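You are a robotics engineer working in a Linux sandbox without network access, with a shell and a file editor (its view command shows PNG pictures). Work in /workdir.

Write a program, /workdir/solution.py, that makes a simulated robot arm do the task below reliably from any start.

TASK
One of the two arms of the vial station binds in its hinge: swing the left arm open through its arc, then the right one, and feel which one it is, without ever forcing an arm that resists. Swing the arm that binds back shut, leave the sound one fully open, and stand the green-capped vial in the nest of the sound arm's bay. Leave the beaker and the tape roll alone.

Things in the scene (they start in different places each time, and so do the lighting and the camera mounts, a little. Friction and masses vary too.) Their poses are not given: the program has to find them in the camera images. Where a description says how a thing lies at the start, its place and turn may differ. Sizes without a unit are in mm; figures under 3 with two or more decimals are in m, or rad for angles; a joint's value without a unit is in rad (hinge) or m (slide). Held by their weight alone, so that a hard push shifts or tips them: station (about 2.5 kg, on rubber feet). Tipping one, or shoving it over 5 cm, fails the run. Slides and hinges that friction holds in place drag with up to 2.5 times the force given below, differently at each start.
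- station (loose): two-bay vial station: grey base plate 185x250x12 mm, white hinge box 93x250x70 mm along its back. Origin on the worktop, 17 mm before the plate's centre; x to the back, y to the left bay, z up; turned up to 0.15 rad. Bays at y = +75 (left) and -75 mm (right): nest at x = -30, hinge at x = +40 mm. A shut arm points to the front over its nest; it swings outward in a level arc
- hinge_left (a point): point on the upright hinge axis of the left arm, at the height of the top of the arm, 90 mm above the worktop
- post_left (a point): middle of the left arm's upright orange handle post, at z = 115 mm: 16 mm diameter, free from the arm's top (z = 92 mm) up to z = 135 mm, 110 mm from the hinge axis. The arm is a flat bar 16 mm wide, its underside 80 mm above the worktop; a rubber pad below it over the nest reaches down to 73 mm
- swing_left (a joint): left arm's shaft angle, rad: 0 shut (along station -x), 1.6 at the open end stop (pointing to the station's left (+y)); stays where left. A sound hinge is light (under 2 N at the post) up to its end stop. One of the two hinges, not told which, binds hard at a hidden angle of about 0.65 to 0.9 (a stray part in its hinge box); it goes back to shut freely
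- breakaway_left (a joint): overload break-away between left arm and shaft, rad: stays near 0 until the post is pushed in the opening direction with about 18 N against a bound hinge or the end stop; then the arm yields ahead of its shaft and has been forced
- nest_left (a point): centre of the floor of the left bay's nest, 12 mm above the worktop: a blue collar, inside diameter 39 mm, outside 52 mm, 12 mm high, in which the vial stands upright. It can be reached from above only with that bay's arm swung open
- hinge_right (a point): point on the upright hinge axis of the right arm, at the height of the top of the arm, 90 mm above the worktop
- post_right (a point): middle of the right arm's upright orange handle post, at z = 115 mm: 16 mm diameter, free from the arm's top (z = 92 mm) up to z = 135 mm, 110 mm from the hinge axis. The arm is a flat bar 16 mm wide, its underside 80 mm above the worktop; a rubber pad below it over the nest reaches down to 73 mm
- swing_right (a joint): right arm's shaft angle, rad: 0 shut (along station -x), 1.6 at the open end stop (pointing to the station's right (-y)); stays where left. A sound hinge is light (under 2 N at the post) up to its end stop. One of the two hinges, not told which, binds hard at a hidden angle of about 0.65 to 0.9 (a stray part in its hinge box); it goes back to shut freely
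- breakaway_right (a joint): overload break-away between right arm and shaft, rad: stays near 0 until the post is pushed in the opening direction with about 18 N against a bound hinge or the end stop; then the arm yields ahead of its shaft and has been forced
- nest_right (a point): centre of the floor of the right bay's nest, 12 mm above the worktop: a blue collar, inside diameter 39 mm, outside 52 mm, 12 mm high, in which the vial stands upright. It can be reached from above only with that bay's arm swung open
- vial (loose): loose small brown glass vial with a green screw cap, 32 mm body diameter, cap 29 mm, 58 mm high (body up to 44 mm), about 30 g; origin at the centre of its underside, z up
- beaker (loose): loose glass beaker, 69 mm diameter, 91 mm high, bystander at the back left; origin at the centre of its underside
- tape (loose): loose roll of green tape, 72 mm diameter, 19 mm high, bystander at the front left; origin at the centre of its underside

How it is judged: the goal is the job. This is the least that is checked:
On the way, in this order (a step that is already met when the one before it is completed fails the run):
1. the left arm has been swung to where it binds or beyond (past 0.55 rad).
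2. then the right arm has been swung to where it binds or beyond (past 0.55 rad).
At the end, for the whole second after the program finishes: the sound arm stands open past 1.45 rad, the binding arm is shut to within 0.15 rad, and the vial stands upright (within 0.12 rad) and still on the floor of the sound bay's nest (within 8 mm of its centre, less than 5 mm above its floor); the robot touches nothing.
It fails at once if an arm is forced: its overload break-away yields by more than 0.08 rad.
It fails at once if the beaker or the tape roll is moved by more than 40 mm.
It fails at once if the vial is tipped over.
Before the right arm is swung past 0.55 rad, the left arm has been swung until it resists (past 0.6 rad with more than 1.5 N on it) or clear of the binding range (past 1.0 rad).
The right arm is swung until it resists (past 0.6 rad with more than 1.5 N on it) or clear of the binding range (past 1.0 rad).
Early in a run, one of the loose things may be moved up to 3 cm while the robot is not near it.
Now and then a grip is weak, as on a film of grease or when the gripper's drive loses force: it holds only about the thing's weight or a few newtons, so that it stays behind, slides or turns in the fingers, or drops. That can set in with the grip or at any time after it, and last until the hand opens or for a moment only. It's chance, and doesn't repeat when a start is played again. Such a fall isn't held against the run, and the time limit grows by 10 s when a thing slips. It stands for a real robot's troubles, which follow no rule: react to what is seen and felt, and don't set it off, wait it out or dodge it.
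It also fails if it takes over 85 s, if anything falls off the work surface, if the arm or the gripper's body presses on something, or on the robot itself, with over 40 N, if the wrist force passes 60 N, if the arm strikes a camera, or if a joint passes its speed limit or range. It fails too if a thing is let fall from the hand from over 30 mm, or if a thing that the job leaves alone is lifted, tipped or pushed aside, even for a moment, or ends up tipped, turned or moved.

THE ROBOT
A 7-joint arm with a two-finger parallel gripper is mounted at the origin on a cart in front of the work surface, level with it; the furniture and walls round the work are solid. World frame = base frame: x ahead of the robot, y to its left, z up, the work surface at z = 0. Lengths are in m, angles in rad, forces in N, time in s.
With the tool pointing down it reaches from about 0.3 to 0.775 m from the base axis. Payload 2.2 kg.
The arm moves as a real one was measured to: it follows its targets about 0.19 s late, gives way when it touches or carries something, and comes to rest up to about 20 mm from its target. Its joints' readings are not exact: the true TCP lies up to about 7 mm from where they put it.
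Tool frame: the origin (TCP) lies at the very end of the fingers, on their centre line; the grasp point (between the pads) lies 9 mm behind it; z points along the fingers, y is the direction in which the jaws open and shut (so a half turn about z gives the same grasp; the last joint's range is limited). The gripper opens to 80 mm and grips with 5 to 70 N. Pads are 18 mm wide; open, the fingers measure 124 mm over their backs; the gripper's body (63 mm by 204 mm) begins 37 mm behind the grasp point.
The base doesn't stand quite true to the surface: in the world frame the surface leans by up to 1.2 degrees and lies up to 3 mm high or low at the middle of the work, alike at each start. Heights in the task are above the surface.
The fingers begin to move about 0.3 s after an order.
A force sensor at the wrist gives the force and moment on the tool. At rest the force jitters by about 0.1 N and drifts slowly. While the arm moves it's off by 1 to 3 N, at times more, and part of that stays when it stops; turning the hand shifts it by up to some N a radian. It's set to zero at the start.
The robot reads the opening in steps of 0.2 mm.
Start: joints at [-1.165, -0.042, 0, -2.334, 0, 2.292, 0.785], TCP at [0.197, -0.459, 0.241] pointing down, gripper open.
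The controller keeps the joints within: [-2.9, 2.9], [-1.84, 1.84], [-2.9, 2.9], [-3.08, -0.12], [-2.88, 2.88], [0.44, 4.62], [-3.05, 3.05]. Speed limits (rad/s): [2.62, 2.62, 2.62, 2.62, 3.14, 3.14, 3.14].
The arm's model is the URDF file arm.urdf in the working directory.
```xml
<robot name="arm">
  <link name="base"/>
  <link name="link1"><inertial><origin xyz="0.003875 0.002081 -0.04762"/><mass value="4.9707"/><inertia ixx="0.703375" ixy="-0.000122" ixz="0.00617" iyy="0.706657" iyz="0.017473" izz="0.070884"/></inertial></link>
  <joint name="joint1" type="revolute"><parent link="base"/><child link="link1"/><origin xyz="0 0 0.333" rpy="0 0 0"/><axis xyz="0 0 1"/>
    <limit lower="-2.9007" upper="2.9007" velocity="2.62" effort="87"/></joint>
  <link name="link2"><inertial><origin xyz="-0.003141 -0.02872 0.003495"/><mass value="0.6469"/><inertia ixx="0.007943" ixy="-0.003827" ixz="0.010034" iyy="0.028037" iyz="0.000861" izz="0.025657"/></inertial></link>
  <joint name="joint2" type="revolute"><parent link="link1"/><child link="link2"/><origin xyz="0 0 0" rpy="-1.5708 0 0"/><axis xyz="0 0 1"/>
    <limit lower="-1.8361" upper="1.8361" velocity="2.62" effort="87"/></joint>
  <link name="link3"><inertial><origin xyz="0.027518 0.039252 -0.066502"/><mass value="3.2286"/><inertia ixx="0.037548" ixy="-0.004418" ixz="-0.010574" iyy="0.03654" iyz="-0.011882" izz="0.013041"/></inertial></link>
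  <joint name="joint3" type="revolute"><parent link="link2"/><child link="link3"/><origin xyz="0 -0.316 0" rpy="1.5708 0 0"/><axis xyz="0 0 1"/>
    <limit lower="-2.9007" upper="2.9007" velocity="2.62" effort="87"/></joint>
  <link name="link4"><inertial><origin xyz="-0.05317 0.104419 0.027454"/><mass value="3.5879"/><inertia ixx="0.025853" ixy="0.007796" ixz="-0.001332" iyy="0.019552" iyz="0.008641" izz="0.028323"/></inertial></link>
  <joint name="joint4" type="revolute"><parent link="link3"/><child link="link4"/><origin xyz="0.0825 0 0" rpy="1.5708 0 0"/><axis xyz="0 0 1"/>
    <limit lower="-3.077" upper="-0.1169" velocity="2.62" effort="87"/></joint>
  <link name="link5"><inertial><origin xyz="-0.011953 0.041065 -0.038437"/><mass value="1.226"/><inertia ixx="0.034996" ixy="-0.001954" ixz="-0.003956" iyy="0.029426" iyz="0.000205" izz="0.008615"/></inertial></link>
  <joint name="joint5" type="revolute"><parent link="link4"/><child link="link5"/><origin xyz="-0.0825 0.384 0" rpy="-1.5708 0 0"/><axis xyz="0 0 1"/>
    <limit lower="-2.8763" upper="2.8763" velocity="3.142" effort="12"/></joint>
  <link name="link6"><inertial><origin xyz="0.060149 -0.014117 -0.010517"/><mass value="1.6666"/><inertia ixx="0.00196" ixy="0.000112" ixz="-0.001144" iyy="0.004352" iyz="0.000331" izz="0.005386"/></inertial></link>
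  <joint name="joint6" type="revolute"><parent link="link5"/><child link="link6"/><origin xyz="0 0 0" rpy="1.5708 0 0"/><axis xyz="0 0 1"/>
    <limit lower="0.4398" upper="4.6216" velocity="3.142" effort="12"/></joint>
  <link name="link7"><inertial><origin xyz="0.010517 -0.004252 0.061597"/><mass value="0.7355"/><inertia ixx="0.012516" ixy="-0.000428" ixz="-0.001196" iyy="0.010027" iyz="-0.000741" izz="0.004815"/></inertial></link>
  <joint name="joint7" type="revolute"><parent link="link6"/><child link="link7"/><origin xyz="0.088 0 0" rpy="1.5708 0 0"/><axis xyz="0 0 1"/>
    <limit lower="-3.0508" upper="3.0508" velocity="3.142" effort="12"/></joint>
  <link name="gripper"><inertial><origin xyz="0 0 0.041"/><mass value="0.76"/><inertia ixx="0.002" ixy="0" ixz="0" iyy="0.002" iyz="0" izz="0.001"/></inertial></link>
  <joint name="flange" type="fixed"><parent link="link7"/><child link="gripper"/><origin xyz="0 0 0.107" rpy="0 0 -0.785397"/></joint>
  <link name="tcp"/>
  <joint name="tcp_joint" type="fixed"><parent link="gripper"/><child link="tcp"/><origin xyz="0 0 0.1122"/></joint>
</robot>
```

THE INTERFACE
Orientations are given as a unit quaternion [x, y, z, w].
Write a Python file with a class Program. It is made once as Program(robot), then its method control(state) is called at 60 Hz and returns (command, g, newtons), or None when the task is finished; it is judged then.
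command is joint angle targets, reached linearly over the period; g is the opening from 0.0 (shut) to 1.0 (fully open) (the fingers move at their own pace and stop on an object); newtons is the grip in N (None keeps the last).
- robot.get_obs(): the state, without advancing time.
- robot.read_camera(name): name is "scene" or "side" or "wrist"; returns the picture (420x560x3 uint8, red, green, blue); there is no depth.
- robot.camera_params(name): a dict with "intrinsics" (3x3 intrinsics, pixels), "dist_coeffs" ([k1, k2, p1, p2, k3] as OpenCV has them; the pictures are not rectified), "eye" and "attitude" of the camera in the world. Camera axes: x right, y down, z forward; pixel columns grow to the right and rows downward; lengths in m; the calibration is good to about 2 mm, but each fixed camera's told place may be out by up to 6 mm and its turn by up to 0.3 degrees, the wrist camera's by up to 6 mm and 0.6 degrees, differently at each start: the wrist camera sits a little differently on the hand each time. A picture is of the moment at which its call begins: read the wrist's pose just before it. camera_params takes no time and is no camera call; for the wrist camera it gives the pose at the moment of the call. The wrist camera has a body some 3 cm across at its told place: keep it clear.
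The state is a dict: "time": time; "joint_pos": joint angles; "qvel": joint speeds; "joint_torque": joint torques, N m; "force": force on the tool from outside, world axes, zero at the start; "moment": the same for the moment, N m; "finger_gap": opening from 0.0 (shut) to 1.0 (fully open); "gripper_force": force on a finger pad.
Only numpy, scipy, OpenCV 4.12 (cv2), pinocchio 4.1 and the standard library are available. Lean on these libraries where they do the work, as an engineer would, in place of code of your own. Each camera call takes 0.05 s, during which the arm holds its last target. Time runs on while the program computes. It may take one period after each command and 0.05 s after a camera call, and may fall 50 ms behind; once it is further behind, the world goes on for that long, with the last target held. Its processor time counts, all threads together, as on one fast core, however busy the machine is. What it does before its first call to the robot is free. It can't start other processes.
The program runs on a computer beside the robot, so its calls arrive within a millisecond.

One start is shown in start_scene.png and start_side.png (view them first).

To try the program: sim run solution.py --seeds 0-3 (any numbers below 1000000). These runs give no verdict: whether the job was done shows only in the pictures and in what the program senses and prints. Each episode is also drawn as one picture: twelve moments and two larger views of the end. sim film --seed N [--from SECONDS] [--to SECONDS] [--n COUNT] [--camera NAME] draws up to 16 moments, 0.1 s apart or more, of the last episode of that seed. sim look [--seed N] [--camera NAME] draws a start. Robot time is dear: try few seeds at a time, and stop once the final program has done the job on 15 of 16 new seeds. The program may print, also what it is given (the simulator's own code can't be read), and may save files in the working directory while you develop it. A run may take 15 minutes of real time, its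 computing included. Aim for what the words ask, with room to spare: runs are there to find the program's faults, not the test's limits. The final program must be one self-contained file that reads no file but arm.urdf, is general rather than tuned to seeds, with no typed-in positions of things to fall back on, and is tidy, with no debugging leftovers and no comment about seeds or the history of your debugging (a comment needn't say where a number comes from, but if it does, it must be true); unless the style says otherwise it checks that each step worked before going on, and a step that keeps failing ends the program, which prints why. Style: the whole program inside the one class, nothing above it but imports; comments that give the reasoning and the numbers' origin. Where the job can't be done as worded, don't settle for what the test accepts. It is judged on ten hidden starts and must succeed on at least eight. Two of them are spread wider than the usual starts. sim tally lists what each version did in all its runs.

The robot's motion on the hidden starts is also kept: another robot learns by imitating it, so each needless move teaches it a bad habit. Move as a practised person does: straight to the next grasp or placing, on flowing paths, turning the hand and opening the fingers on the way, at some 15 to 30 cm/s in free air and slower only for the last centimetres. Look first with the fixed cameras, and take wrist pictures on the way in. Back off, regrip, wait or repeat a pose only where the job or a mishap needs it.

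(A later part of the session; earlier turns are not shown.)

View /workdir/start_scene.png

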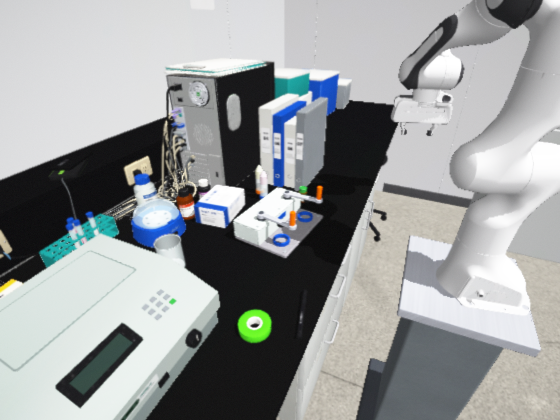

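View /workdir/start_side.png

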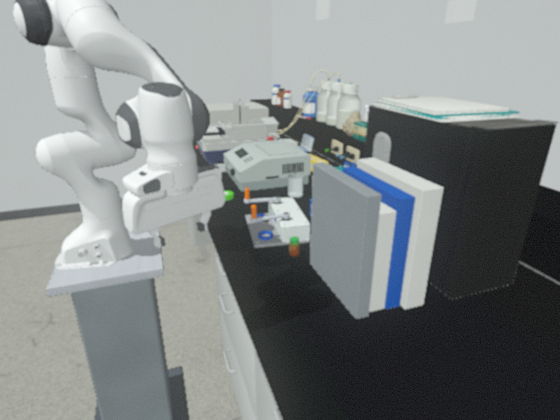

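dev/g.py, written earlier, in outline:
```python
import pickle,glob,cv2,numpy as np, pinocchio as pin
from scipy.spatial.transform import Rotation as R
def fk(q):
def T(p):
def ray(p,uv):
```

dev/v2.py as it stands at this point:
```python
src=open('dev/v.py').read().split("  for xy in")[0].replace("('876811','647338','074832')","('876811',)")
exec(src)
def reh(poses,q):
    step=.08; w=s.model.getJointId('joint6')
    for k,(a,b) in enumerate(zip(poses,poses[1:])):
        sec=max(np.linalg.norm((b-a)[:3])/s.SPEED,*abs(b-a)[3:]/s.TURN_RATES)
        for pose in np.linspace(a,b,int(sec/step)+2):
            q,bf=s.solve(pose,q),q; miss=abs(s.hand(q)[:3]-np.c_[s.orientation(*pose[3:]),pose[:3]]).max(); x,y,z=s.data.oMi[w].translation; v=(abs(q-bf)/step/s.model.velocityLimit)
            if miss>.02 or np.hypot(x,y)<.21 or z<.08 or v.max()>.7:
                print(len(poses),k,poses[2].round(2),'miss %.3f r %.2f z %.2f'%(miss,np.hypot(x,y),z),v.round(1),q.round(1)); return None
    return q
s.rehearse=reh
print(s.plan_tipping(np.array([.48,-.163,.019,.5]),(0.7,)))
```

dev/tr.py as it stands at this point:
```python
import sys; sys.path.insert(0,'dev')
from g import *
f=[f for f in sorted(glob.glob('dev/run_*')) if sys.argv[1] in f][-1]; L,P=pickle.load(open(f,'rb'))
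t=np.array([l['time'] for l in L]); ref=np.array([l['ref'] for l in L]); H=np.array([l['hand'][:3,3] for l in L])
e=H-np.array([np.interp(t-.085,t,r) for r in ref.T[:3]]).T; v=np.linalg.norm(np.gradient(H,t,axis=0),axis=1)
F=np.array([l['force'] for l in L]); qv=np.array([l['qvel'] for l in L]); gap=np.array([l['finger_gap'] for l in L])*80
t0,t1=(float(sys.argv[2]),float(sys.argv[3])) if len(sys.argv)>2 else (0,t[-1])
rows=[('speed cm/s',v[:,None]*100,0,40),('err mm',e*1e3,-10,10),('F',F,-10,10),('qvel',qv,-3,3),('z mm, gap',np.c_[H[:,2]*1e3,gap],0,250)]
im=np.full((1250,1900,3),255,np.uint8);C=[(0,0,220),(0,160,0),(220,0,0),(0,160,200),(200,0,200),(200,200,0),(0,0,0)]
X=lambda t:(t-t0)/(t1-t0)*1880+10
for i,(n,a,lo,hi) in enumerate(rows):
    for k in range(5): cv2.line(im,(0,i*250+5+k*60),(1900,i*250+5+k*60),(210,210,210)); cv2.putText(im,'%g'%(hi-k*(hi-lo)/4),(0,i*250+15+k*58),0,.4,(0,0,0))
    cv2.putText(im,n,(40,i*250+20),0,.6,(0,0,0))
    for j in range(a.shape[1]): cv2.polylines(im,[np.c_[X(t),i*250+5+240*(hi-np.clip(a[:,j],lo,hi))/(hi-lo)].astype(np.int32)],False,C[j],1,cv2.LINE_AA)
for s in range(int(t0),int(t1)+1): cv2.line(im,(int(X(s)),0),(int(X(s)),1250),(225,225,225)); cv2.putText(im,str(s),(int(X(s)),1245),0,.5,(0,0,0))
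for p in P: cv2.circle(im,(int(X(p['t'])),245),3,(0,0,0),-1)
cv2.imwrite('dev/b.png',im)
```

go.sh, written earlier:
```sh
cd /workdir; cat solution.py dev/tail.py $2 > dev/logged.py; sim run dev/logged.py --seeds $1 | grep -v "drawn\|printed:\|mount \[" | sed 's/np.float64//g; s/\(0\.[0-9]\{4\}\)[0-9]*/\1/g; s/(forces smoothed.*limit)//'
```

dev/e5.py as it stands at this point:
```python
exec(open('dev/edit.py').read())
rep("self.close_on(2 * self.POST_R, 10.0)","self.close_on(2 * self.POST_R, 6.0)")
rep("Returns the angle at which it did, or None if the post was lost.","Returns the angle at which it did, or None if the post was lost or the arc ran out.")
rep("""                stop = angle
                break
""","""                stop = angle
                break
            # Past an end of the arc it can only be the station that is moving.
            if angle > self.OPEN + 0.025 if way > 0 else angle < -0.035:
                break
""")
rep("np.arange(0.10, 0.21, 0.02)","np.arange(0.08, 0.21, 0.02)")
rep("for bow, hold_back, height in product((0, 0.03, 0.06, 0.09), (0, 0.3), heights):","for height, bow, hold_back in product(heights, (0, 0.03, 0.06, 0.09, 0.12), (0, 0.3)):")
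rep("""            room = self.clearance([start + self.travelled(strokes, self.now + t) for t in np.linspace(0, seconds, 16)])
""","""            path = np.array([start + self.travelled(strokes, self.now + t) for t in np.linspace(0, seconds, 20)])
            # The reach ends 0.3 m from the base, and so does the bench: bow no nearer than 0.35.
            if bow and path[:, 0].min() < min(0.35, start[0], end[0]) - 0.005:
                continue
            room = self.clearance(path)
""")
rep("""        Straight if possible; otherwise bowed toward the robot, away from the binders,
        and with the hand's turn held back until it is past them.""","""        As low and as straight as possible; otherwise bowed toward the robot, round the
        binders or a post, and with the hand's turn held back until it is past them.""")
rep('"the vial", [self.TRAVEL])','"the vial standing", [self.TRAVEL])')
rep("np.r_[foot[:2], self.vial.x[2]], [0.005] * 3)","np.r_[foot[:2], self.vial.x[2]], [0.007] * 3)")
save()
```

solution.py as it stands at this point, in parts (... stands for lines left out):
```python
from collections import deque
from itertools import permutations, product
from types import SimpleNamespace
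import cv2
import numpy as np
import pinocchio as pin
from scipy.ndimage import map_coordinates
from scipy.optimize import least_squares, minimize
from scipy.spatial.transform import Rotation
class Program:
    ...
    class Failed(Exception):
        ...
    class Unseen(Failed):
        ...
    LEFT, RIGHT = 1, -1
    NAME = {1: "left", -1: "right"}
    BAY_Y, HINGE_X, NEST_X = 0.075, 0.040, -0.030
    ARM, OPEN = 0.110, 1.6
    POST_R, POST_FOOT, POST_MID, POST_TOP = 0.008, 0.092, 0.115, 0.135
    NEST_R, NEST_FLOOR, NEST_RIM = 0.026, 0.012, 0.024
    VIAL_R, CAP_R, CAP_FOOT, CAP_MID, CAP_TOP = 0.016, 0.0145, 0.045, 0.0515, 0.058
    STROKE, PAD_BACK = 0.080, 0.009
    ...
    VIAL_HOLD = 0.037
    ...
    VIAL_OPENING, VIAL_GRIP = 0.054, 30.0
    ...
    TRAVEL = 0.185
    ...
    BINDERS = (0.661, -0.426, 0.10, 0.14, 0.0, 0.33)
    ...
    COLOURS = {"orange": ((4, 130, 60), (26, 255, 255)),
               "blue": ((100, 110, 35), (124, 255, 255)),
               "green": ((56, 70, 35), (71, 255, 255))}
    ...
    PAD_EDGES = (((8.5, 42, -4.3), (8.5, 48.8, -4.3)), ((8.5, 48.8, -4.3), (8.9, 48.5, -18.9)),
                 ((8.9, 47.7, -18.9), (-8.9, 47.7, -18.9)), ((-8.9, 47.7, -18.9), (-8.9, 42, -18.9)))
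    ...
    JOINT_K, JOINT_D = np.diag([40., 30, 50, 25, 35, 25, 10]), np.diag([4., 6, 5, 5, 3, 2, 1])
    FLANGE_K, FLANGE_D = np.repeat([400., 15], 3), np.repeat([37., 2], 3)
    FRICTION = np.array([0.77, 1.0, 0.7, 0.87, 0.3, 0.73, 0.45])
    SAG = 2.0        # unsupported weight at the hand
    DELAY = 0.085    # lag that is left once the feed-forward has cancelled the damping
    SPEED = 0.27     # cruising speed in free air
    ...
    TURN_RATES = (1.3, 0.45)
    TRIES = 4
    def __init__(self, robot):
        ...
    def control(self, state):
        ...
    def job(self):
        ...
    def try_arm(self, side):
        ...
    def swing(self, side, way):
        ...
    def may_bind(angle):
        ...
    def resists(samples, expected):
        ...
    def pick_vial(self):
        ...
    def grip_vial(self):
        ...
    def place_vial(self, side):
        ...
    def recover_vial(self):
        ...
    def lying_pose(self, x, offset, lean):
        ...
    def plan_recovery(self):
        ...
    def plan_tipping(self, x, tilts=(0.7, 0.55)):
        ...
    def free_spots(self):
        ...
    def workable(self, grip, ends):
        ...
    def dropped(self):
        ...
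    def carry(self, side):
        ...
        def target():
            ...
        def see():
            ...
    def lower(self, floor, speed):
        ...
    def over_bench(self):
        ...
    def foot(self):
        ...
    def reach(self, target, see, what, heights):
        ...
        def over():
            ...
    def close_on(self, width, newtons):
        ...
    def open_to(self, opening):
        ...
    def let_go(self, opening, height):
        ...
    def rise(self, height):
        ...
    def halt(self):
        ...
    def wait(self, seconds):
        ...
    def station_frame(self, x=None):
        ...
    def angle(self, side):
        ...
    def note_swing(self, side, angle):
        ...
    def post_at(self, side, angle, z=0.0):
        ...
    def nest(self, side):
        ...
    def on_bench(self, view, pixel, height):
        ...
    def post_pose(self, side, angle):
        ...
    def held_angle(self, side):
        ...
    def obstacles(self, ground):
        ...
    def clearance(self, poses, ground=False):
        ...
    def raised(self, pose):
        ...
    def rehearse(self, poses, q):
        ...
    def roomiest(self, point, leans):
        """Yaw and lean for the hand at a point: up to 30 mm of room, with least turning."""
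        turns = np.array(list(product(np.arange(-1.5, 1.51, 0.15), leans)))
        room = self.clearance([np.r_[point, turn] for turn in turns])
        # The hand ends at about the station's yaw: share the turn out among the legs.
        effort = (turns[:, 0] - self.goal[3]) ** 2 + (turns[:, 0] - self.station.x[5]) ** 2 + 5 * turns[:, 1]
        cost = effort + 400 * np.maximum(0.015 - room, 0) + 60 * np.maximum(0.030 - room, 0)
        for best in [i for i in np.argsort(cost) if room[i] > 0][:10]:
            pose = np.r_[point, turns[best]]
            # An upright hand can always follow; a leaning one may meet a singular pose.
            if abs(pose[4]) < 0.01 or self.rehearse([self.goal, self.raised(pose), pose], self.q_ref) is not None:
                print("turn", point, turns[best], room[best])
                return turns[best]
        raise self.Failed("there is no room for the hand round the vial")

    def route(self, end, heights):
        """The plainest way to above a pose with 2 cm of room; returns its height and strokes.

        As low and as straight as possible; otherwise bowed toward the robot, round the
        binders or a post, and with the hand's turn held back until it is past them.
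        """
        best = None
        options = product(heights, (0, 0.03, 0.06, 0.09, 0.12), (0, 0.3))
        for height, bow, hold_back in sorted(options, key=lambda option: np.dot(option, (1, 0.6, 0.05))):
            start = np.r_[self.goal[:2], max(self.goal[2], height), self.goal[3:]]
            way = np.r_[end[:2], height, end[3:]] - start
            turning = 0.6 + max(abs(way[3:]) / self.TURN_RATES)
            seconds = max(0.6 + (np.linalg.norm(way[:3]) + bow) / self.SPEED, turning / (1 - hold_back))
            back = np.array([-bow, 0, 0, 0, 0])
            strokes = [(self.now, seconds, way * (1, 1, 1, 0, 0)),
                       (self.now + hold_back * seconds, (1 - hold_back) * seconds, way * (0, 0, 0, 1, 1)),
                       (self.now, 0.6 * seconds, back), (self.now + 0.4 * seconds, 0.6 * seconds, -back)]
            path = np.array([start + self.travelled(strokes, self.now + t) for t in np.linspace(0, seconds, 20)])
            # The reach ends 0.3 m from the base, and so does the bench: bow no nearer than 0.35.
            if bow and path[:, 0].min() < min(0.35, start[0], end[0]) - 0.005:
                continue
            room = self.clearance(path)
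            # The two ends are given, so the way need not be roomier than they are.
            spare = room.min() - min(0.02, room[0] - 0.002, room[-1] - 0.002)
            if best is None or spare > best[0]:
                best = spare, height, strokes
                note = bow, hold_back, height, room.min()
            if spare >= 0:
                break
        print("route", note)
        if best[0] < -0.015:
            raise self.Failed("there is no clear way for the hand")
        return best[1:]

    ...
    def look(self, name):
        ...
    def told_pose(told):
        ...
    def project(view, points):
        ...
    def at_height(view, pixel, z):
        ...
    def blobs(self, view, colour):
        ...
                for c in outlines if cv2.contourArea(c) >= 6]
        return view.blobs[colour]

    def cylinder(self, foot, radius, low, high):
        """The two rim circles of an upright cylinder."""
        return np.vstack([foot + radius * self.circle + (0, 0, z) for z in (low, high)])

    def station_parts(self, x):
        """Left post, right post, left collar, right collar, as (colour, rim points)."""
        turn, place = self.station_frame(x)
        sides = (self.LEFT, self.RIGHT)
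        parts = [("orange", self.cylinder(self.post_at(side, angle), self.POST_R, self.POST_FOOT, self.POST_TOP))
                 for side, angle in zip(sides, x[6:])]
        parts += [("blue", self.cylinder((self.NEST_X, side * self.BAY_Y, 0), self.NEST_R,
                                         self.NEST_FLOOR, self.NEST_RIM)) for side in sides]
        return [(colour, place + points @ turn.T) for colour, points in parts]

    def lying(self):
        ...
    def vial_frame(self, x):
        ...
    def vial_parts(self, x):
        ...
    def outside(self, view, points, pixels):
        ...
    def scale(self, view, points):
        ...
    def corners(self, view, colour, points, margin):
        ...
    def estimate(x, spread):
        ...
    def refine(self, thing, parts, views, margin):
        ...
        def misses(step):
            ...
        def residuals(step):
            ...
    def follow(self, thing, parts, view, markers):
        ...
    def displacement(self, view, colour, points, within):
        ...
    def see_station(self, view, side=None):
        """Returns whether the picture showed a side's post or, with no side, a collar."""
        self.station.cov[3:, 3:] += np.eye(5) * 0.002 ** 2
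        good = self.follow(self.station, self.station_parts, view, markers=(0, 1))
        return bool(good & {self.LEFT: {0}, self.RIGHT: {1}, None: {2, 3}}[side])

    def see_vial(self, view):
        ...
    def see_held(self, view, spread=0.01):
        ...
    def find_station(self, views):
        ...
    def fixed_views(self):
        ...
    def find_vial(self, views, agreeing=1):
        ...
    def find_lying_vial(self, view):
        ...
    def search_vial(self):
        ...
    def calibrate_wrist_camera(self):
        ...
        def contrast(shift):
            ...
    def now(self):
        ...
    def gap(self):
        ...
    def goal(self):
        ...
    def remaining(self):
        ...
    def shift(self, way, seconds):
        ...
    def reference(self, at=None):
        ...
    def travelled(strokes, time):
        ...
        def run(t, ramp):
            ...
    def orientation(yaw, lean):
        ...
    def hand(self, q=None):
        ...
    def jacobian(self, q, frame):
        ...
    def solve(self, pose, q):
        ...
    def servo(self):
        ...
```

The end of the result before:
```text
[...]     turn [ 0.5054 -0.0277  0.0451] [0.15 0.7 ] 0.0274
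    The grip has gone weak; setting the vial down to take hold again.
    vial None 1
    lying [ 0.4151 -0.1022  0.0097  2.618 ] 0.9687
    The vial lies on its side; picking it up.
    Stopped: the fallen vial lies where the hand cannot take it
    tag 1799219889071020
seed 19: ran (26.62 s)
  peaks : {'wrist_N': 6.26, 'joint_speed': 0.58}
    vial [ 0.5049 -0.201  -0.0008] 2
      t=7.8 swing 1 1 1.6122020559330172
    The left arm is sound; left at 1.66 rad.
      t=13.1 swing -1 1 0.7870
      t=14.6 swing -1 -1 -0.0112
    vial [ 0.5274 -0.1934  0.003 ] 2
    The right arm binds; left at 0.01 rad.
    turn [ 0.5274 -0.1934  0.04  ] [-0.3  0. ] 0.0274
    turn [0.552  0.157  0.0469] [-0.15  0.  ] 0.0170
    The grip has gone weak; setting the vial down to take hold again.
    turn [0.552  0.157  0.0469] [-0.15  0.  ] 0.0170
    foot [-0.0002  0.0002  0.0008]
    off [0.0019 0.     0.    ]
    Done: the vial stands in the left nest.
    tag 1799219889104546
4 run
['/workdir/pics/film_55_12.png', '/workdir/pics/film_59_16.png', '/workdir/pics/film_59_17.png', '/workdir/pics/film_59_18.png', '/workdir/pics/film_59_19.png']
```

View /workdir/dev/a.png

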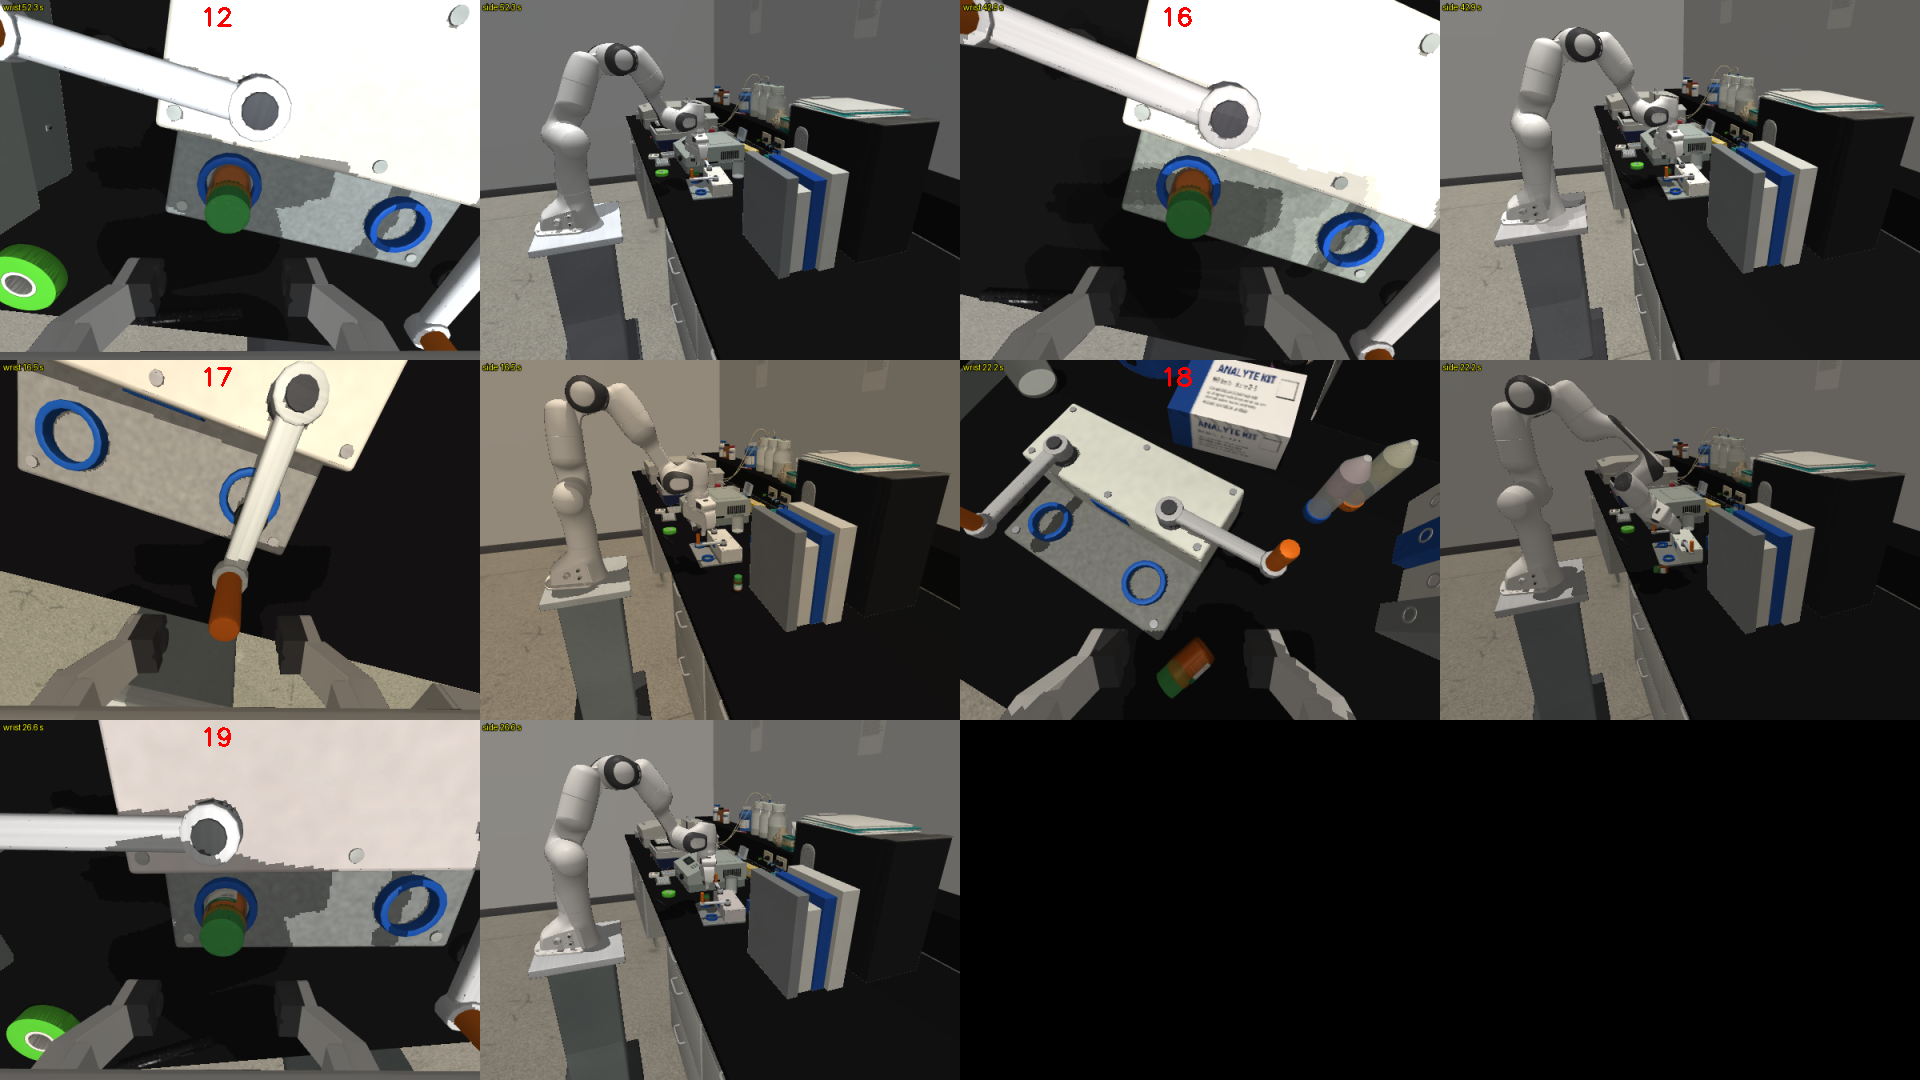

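```bash
cd /workdir; cat > dev/scan.py <<'E'
import sys; sys.path.insert(0,'dev'); sys.path.insert(0,'.')
from g import *
import solution,time,io,contextlib
class Rb:
    def get_obs(s): return D[0]['obs']
s=solution.Program(Rb()); s.mount=np.linalg.inv(s.hand())@T(D[0]['wrist'][0]); s.opening=.054
def follow(strokes,start,q):
    T=max(a+b for a,b,_ in strokes); v=0;e=0
    for t in np.arange(0,T+.02,1/60):
        p=start+s.travelled(strokes,t); qn=s.solve(p,q); v=max(v,(abs(qn-q)*60/m.velocityLimit).max()); q=qn; e=max(e,np.linalg.norm(s.hand(q)[:3,3]-p[:3]))
    return q,v,e
def leg(end,heights,q):
    h,st=s.route(end,heights); a=s.origin.copy(); a[2]=max(a[2],h)
    q,v0,_=follow([(0,.7+3.5*abs(a[2]-s.origin[2]),a-s.origin)],s.origin,q)
    d=end-(a+sum(w for _,_,w in st))
    q,v,e=follow(st+[(st[0][1]-.55,.9+3.5*abs(d[2]),d)],a,q); s.origin=end.copy(); s.q_ref=q; return q,max(v,v0),e
for stn,right in (((.53,.12,.05),0),((.56,.01,-.1),1),((.50,.02,.1),1),((.50,-.03,0),0)):
    s.station=s.estimate([*stn[:2],0,0,0,stn[2],1.6*(1-right),1.6*right],[.001]*8); print(stn,right)
    st0=s.raised(s.post_pose(-1,1.6*right)); q0=D[0]['obs']['joint_pos']
    for u in np.linspace(0,1,200): q0=s.solve(np.array([.2,-.46,.25,-1.165,0])*(1-u)+u*st0,q0)
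    for x in (.35,.42,.47,.50,.52,.54,.56):
        o='%.2f '%x
        for y in (-.39,-.33,-.29,-.26,-.23,-.19,-.15):
            s.origin=st0.copy(); s.q_ref=q0; s.held=None; p=np.array([x,y,.037]); stage='t'
            try:
              with contextlib.redirect_stdout(io.StringIO()):
                t=s.roomiest(p,(0,.25,.5,.7)); room=s.clearance([np.r_[p,t]])[0]; stage='r'; q,v,e=leg(np.r_[p,t],[s.TRAVEL],q0); s.held=np.eye(4); stage='n'
                n=s.nest(-1 if right else 1)+(0,0,.037); t2=s.roomiest(n,(t[1],)); stage='c'; q,v2,e2=leg(np.r_[n+(0,0,.02),t2],np.arange(.08,.21,.02),q)
              o+='|%5.2f %.2f %2d v%.1f '%(*t,room*1e3,max(v,v2))
            except s.Failed as r: o+='|   fail %s          '%stage
        print(o)
E
OMP_NUM_THREADS=1 python3 dev/scan.py
```

```text
(0.53, 0.12, 0.05) 0
0.35 | 0.15 0.00 110 v0.2 | 0.15 0.00 110 v0.2 | 0.15 0.00 110 v0.3 | 0.15 0.00 114 v0.3 | 0.15 0.00 124 v0.3 | 0.15 0.00 143 v0.3 | 0.15 0.00 113 v0.3 
0.42 | 0.15 0.00 40 v0.2 | 0.15 0.00 40 v0.2 | 0.15 0.00 40 v0.2 | 0.15 0.00 48 v0.3 | 0.15 0.00 67 v0.3 | 0.15 0.00 95 v0.3 | 0.15 0.00 75 v0.3 
0.47 | 0.60 0.25 20 v0.4 | 0.60 0.25 20 v0.4 | 0.45 0.25 20 v0.4 | 0.30 0.00 26 v0.2 | 0.15 0.00 44 v0.2 | 0.15 0.00 45 v0.2 | 0.15 0.00 62 v0.3 
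0.50 | 0.15 0.70 33 v0.5 | 0.15 0.70 33 v0.5 | 0.15 0.70 33 v0.5 | 0.15 0.00 13 v0.2 |-0.00 0.00 29 v0.2 |-0.00 0.00 29 v0.2 | 0.15 0.00 43 v0.3 
0.52 |-0.15 0.70 15 v0.4 |-0.15 0.70 15 v0.5 |-0.15 0.70 15 v0.5 | 0.15 0.70 19 v0.5 |-0.15 0.00 17 v0.2 |-0.30 0.00 35 v0.2 | 0.15 0.00 37 v0.2 
0.54 |   fail t          |   fail t          |-0.75 0.70  1 v0.6 |-0.00 0.25  1 v0.3 |-0.30 0.25 14 v0.2 |-0.45 0.00 28 v0.2 | 0.15 0.00 32 v0.2 
0.56 |   fail t          |   fail t          |   fail t          |   fail t          |-0.45 0.50 15 v0.6 |-0.60 0.00 23 v0.2 | 0.15 0.00 31 v0.2 
(0.56, 0.01, -0.1) 1
0.35 | 0.75 0.00 121 v0.3 | 0.75 0.00 121 v0.4 | 0.75 0.00 121 v0.4 | 0.75 0.00 121 v0.4 | 0.75 0.00 121 v0.4 | 0.75 0.00 128 v0.5 | 0.75 0.00 131 v0.5 
0.42 | 0.75 0.00 51 v0.3 | 0.75 0.00 51 v0.4 | 0.75 0.00 51 v0.4 | 0.75 0.00 51 v0.5 | 0.75 0.00 51 v0.5 | 0.75 0.00 65 v0.6 | 0.75 0.00 61 v0.5 
0.47 | 0.60 0.25 20 v0.4 | 0.60 0.25 20 v0.5 | 0.60 0.25 20 v0.5 | 0.30 0.00 26 v0.4 | 0.15 0.00 26 v0.4 | 0.75 0.00 27 v0.5 | 0.60 0.00 25 v0.5 
0.50 |   fail r          | 0.30 0.70 32 v0.6 | 0.30 0.70 32 v0.7 | 0.15 0.00 13 v0.4 |-0.00 0.00 29 v0.4 | 0.90 0.00 10 v0.5 | 0.45 0.25 25 v0.6 
0.52 |   fail r          |-0.00 0.70 14 v0.5 |-0.00 0.70 14 v0.5 | 0.30 0.70 16 v0.7 |-0.00 0.25 21 v0.4 | 0.15 0.70 30 v0.5 | 0.45 0.50 20 v0.6 
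0.54 |   fail t          |   fail t          |   fail t          |-0.00 0.25  1 v0.4 |-0.00 0.50 14 v0.3 |-0.00 0.70 16 v0.5 | 0.15 0.70 13 v0.5 
0.56 |   fail t          |   fail t          |   fail t          |   fail t          | 1.50 0.00  2 v0.5 |   fail t          |   fail t          
(0.5, 0.02, 0.1) 1
0.35 | 0.90 0.00 114 v0.4 | 0.90 0.00 114 v0.4 | 0.90 0.00 114 v0.4 | 0.90 0.00 114 v0.5 | 0.90 0.00 115 v0.5 | 0.90 0.00 116 v0.5 | 0.90 0.00 104 v0.6 
0.42 | 0.90 0.00 44 v0.5 | 0.90 0.00 44 v0.4 | 0.90 0.00 44 v0.4 | 0.90 0.00 44 v0.5 | 0.90 0.00 46 v0.5 | 0.90 0.00 54 v0.6 | 0.90 0.00 36 v0.5 
0.47 | 0.60 0.25 20 v0.4 | 0.60 0.25 20 v0.4 | 0.60 0.25 20 v0.4 | 0.30 0.00 26 v0.4 | 0.30 0.00 24 v0.4 | 1.05 0.00 19 v0.5 | 0.60 0.25 23 v0.5 
0.50 | 0.30 0.70 32 v0.3 | 0.30 0.70 32 v1.2 | 0.30 0.70 32 v0.5 | 0.15 0.00 13 v0.4 | 1.50 0.00 17 v0.5 | 0.30 0.70 35 v0.4 | 0.30 0.70 27 v0.5 
0.52 | 0.30 0.70 12 v0.2 | 0.30 0.70 12 v0.5 | 0.30 0.70 12 v0.6 | 0.30 0.70 16 v0.5 | 0.15 0.50 20 v0.4 | 0.30 0.70 16 v0.4 | 0.30 0.70  9 v0.5 
0.54 |   fail t          |   fail t          |   fail t          |-0.00 0.70  4 v0.4 | 0.15 0.70 10 v0.4 | 0.15 0.50  0 v0.3 |   fail t          
0.56 |   fail t          |   fail t          |   fail t          |   fail t          |   fail t          |   fail t          |   fail t          
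(0.5, -0.03, 0) 0
0.35 | 0.15 0.00 110 v0.2 | 0.15 0.00 110 v0.2 | 0.15 0.00 85 v0.2 | 0.15 0.00 63 v0.3 | 0.15 0.00 49 v0.3 | 0.15 0.00 43 v0.2 |-0.00 0.00 24 v0.3 
0.42 | 0.15 0.00 40 v0.2 | 0.15 0.00 40 v0.2 | 0.15 0.00 40 v0.2 | 0.15 0.00 36 v0.2 | 0.60 0.00 27 v0.3 | 0.75 0.00 14 v0.4 | 1.05 0.70 18 v0.6 
0.47 | 0.45 0.25 17 v0.5 | 0.45 0.25 17 v0.5 | 0.45 0.25 20 v0.5 | 0.30 0.00 26 v0.3 | 0.60 0.25 19 v0.5 | 1.20 0.25 25 v0.7 | 1.20 0.50  2 v0.5 
0.50 | 0.15 0.70 33 v0.4 | 0.15 0.70 33 v0.3 | 0.15 0.70 33 v0.4 | 0.30 0.25 14 v0.5 | 0.30 0.50 14 v0.7 | 1.20 0.25 19 v0.7 |   fail t          
0.52 |-0.15 0.70 15 v0.6 |-0.15 0.70 15 v0.4 |-0.15 0.70 15 v0.5 | 0.15 0.70 19 v0.4 | 1.50 0.00 17 v0.5 | 1.20 0.25 18 v0.7 |   fail t          
0.54 |   fail t          |   fail t          |-0.75 0.70  1 v0.5 |-0.00 0.25  1 v0.3 |-0.30 0.00  3 v0.3 | 1.20 0.25  9 v0.7 |   fail t          
0.56 |   fail t          |   fail t          |   fail t          |   fail t          | 1.50 0.00  6 v0.5 | 1.50 0.00  7 v0.6 |   fail t
```

```bash
cd /workdir; cat > dev/v2.py <<'E'
exec(open('dev/scan.py').read().split("for stn,right")[0])
L,P=pickle.load(open(glob.glob('dev/run_*067949.pkl')[0],'rb'))
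s.station=s.estimate([f for p in P for f in p.get('fits',[]) if f['kind']=='station_parts'][-1]['x'],[.001]*8); s.mount=P[-1]['mount']; print(s.station.x)
s.origin=s.raised(L[-1]['ref']); s.q_ref=L[-1]['joint_pos']; print(s.origin,s.q_ref)
def reh(poses,q):
    step=.08; M=0;V=0;Pm=0
    for k,(a,b) in enumerate(zip(poses,poses[1:])):
        sec=max(np.linalg.norm((b-a)[:3])/s.SPEED,*abs(b-a)[3:]/s.TURN_RATES)
        for pose in np.linspace(a,b,int(sec/step)+2):
            q,bf=s.solve(pose,q),q; miss=abs(s.hand(q)[:3]-np.c_[s.orientation(*pose[3:]),pose[:3]]); v=(abs(q-bf)/step/s.model.velocityLimit)
            M=max(M,miss[:,:3].max()); V=max(V,v.max()); Pm=max(Pm,miss[:,3].max())
    print(poses[-1],'%.3f %.3f %.2f'%(M,Pm,V),q.round(1))
s.rehearse=reh
try: s.roomiest(np.array([.5164,-.2901,.043]),(0,.25,.5,.7))
except s.Failed: pass
E
python3 dev/v2.py
```

```text
[ 0.5176  0.0406 -0.0009 -0.02   -0.0273 -0.0434  1.6178  0.0032]
[ 0.4464 -0.0273  0.185   0.2967  0.    ] [-0.061   0.1069  0.0008 -2.5795  0.0001  2.6918  0.4311]
[ 0.5164 -0.2901  0.043  -0.      0.7   ] 0.003 0.005 0.80 [-0.7  0.6  0.2 -2.1  2.   2.9 -1.7]
[ 0.5164 -0.2901  0.043   0.15    0.7   ] 0.002 0.004 0.80 [-0.7  0.6  0.2 -2.1  1.8  2.8 -1.6]
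[ 0.5164 -0.2901  0.043  -0.15    0.7   ] 0.005 0.009 0.80 [-0.6  0.6  0.1 -2.   2.3  2.9 -1.8]
[ 0.5164 -0.2901  0.043   0.3     0.7   ] 0.002 0.003 0.80 [-0.7  0.6  0.2 -2.1  1.6  2.7 -1.6]
[ 0.5164 -0.2901  0.043  -0.3     0.7   ] 0.012 0.022 0.80 [-0.4  0.6 -0.  -2.   2.5  2.9 -1.8]
[ 0.5164 -0.2901  0.043  -0.45    0.7   ] 0.012 0.017 0.80 [-1.2  0.9  0.8 -2.3  0.6  3.8 -0.2]
[ 0.5164 -0.2901  0.043  -0.6     0.7   ] 0.003 0.003 0.80 [-0.6  0.7  0.1 -2.3  0.3  3.7  0.6]
[ 0.5164 -0.2901  0.043  -0.75    0.7   ] 0.008 0.009 0.80 [-0.1  0.7 -0.4 -2.3  0.1  3.7  1.2]
[ 0.5164 -0.2901  0.043  -0.9     0.5   ] 0.004 0.004 0.80 [-0.   0.7 -0.6 -2.2 -0.7  3.3  2. ]
[ 0.5164 -0.2901  0.043  -0.75    0.5   ] 0.005 0.005 0.80 [-0.1  0.7 -0.4 -2.3 -0.4  3.4  1.5]
```

```bash
cd /workdir; cat > dev/e10.py <<'E'
exec(open('dev/edit.py').read())
rep("            if abs(pose[4]) < 0.01 or self.rehearse([self.goal, self.raised(pose), pose], self.q_ref) is not None:","            approach = [self.reference(), self.goal, self.raised(pose), pose]\n            if abs(pose[4]) < 0.01 or self.rehearse(approach, self.q_ref) is not None:")
rep("if room[i] > 0][:10]","if room[i] > 0][:20]")
rep("(0, 0.03, 0.06, 0.09, 0.12), (0, 0.3))","(0, 0.03, 0.06, 0.09, 0.12, 0.16), (0, 0.3))")
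save()
E
python3 dev/e10.py; bash dev/go.sh 17-20 | grep -v "station \[\|held"; python3 dev/tr.py $(ls -t dev/run_* | head -4 | python3 -c "
import sys,pickle
for f in sys.stdin.read().split():
    L,P=pickle.load(open(f,'rb'))
    if max(l['ref'][4] for l in L)>.6 and min(l['ref'][1] for l in L)<-.27: print(f[8:-4]); break") 13 26; ls -t pics | head -4
```

View /workdir/dev/b.png

```text
seed 17: ran (25.72 s, 0.17 s of it while the program computed)
  peaks : {'wrist_N': 7.28, 'joint_speed': 0.6}
    vial [ 0.5179 -0.2704 -0.001 ] 2
    route (0, 0, 0.185, (0.0421))
      t=7.5 swing 1 1 1.6100646749778278
    The left arm is sound; left at 1.64 rad.
    route (0, 0, 0.185, (0.0398))
      t=12.9 swing -1 1 0.7737
      t=14.4 swing -1 -1 -0.0150
    vial [ 0.5164 -0.2901  0.0063] 1
    The right arm binds; left at 0.00 rad.
    turn [ 0.5164 -0.2901  0.0433] [-0.   0.7] 0.0185
    route (0, 0, 0.185, (0.0180))
    turn [0.4906 0.1171 0.0458] [0.45 0.7 ] 0.0187
    route (0, 0, (0.1600), (0.0228))
    foot [ 0.0013  0.0011 -0.0006]
    off [ 0.0022 -0.0014 -0.0017]
    Done: the vial stands in the left nest.
    tag 1799220145184685
seed 18: ran (25.18 s)
  peaks : {'wrist_N': 7.06, 'joint_speed': 0.81}
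    vial [ 0.5163 -0.1747  0.0016] 1
    route (0, 0, 0.185, (0.0392))
      t=5.8 swing 1 1 0.7757
      t=7.4 swing 1 -1 0.0031
    The left arm binds; left at -0.00 rad.
    route (0, 0, 0.185, (0.0371))
      t=13.7 swing -1 1 1.6159058648794473
    vial [ 0.5182 -0.1652  0.0025] 2
    The right arm is sound; left at 1.64 rad.
    turn [ 0.5182 -0.1652  0.0395] [0.6 0.7] 0.0160
    route (0.06, 0, 0.185, (0.0209))
    turn [ 0.5054 -0.0277  0.0451] [0.15 0.7 ] 0.0274
    route (0.03, 0, (0.08), (0.0167))
    The grip has gone weak; setting the vial down to take hold again.
    turn [ 0.5054 -0.0277  0.0451] [0.15 0.7 ] 0.0274
    route (0.03, 0, (0.08), (0.0169))
    foot [ 0.0028 -0.0002  0.0009]
    off [-0.0002 -0.0023 -0.0016]
    Done: the vial stands in the right nest.
    tag 1799220144831969
seed 19: ran (24.72 s, 0.07 s of it while the program computed)
  peaks : {'wrist_N': 6.26, 'joint_speed': 0.58}
    vial [ 0.5049 -0.201  -0.0008] 2
    route (0, 0, 0.185, (0.0416))
      t=7.8 swing 1 1 1.6122020559330172
    The left arm is sound; left at 1.66 rad.
    route (0, 0, 0.185, (0.0419))
      t=13.1 swing -1 1 0.7870
      t=14.6 swing -1 -1 -0.0112
    vial [ 0.5274 -0.1934  0.003 ] 2
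    The right arm binds; left at 0.01 rad.
    turn [ 0.5274 -0.1934  0.04  ] [-0.3  0. ] 0.0274
    route (0, 0, 0.185, (0.0274))
    turn [0.552  0.157  0.0469] [-0.15  0.  ] 0.0170
    route (0, 0, (0.1600), (0.0237))
    foot [-0.0005  0.0003 -0.0002]
    off [ 0.0014 -0.001  -0.0006]
    Done: the vial stands in the left nest.
    tag 1799220145053779
seed 20: ran (24.03 s)
  peaks : {'wrist_N': 7.82, 'joint_speed': 0.45}
    vial [ 0.395  -0.3452  0.0004] 2
    route (0, 0, 0.185, (0.0411))
      t=6.0 swing 1 1 0.7802
      t=7.5 swing 1 -1 0.0028
    The left arm binds; left at 0.00 rad.
    route (0, 0, 0.185, (0.0383))
      t=13.8 swing -1 1 1.6078911546099195
    vial [ 0.3979 -0.3622  0.0036] 2
    The right arm is sound; left at 1.63 rad.
    turn [ 0.3979 -0.3622  0.0406] [0.75 0.  ] 0.0736
    route (0.06, 0.3, 0.185, (0.0236))
    turn [0.5346 0.0121 0.0444] [0.15 0.  ] 0.0158
    route (0, 0, (0.08), (0.0249))
    foot [ 0.0002 -0.0003  0.0019]
    off [ 0.0001 -0.0018  0.0007]
    Done: the vial stands in the right nest.
    tag 1799220145176484
4 run
film_63_20.png
film_63_19.png
film_63_18.png
film_63_17.png
```

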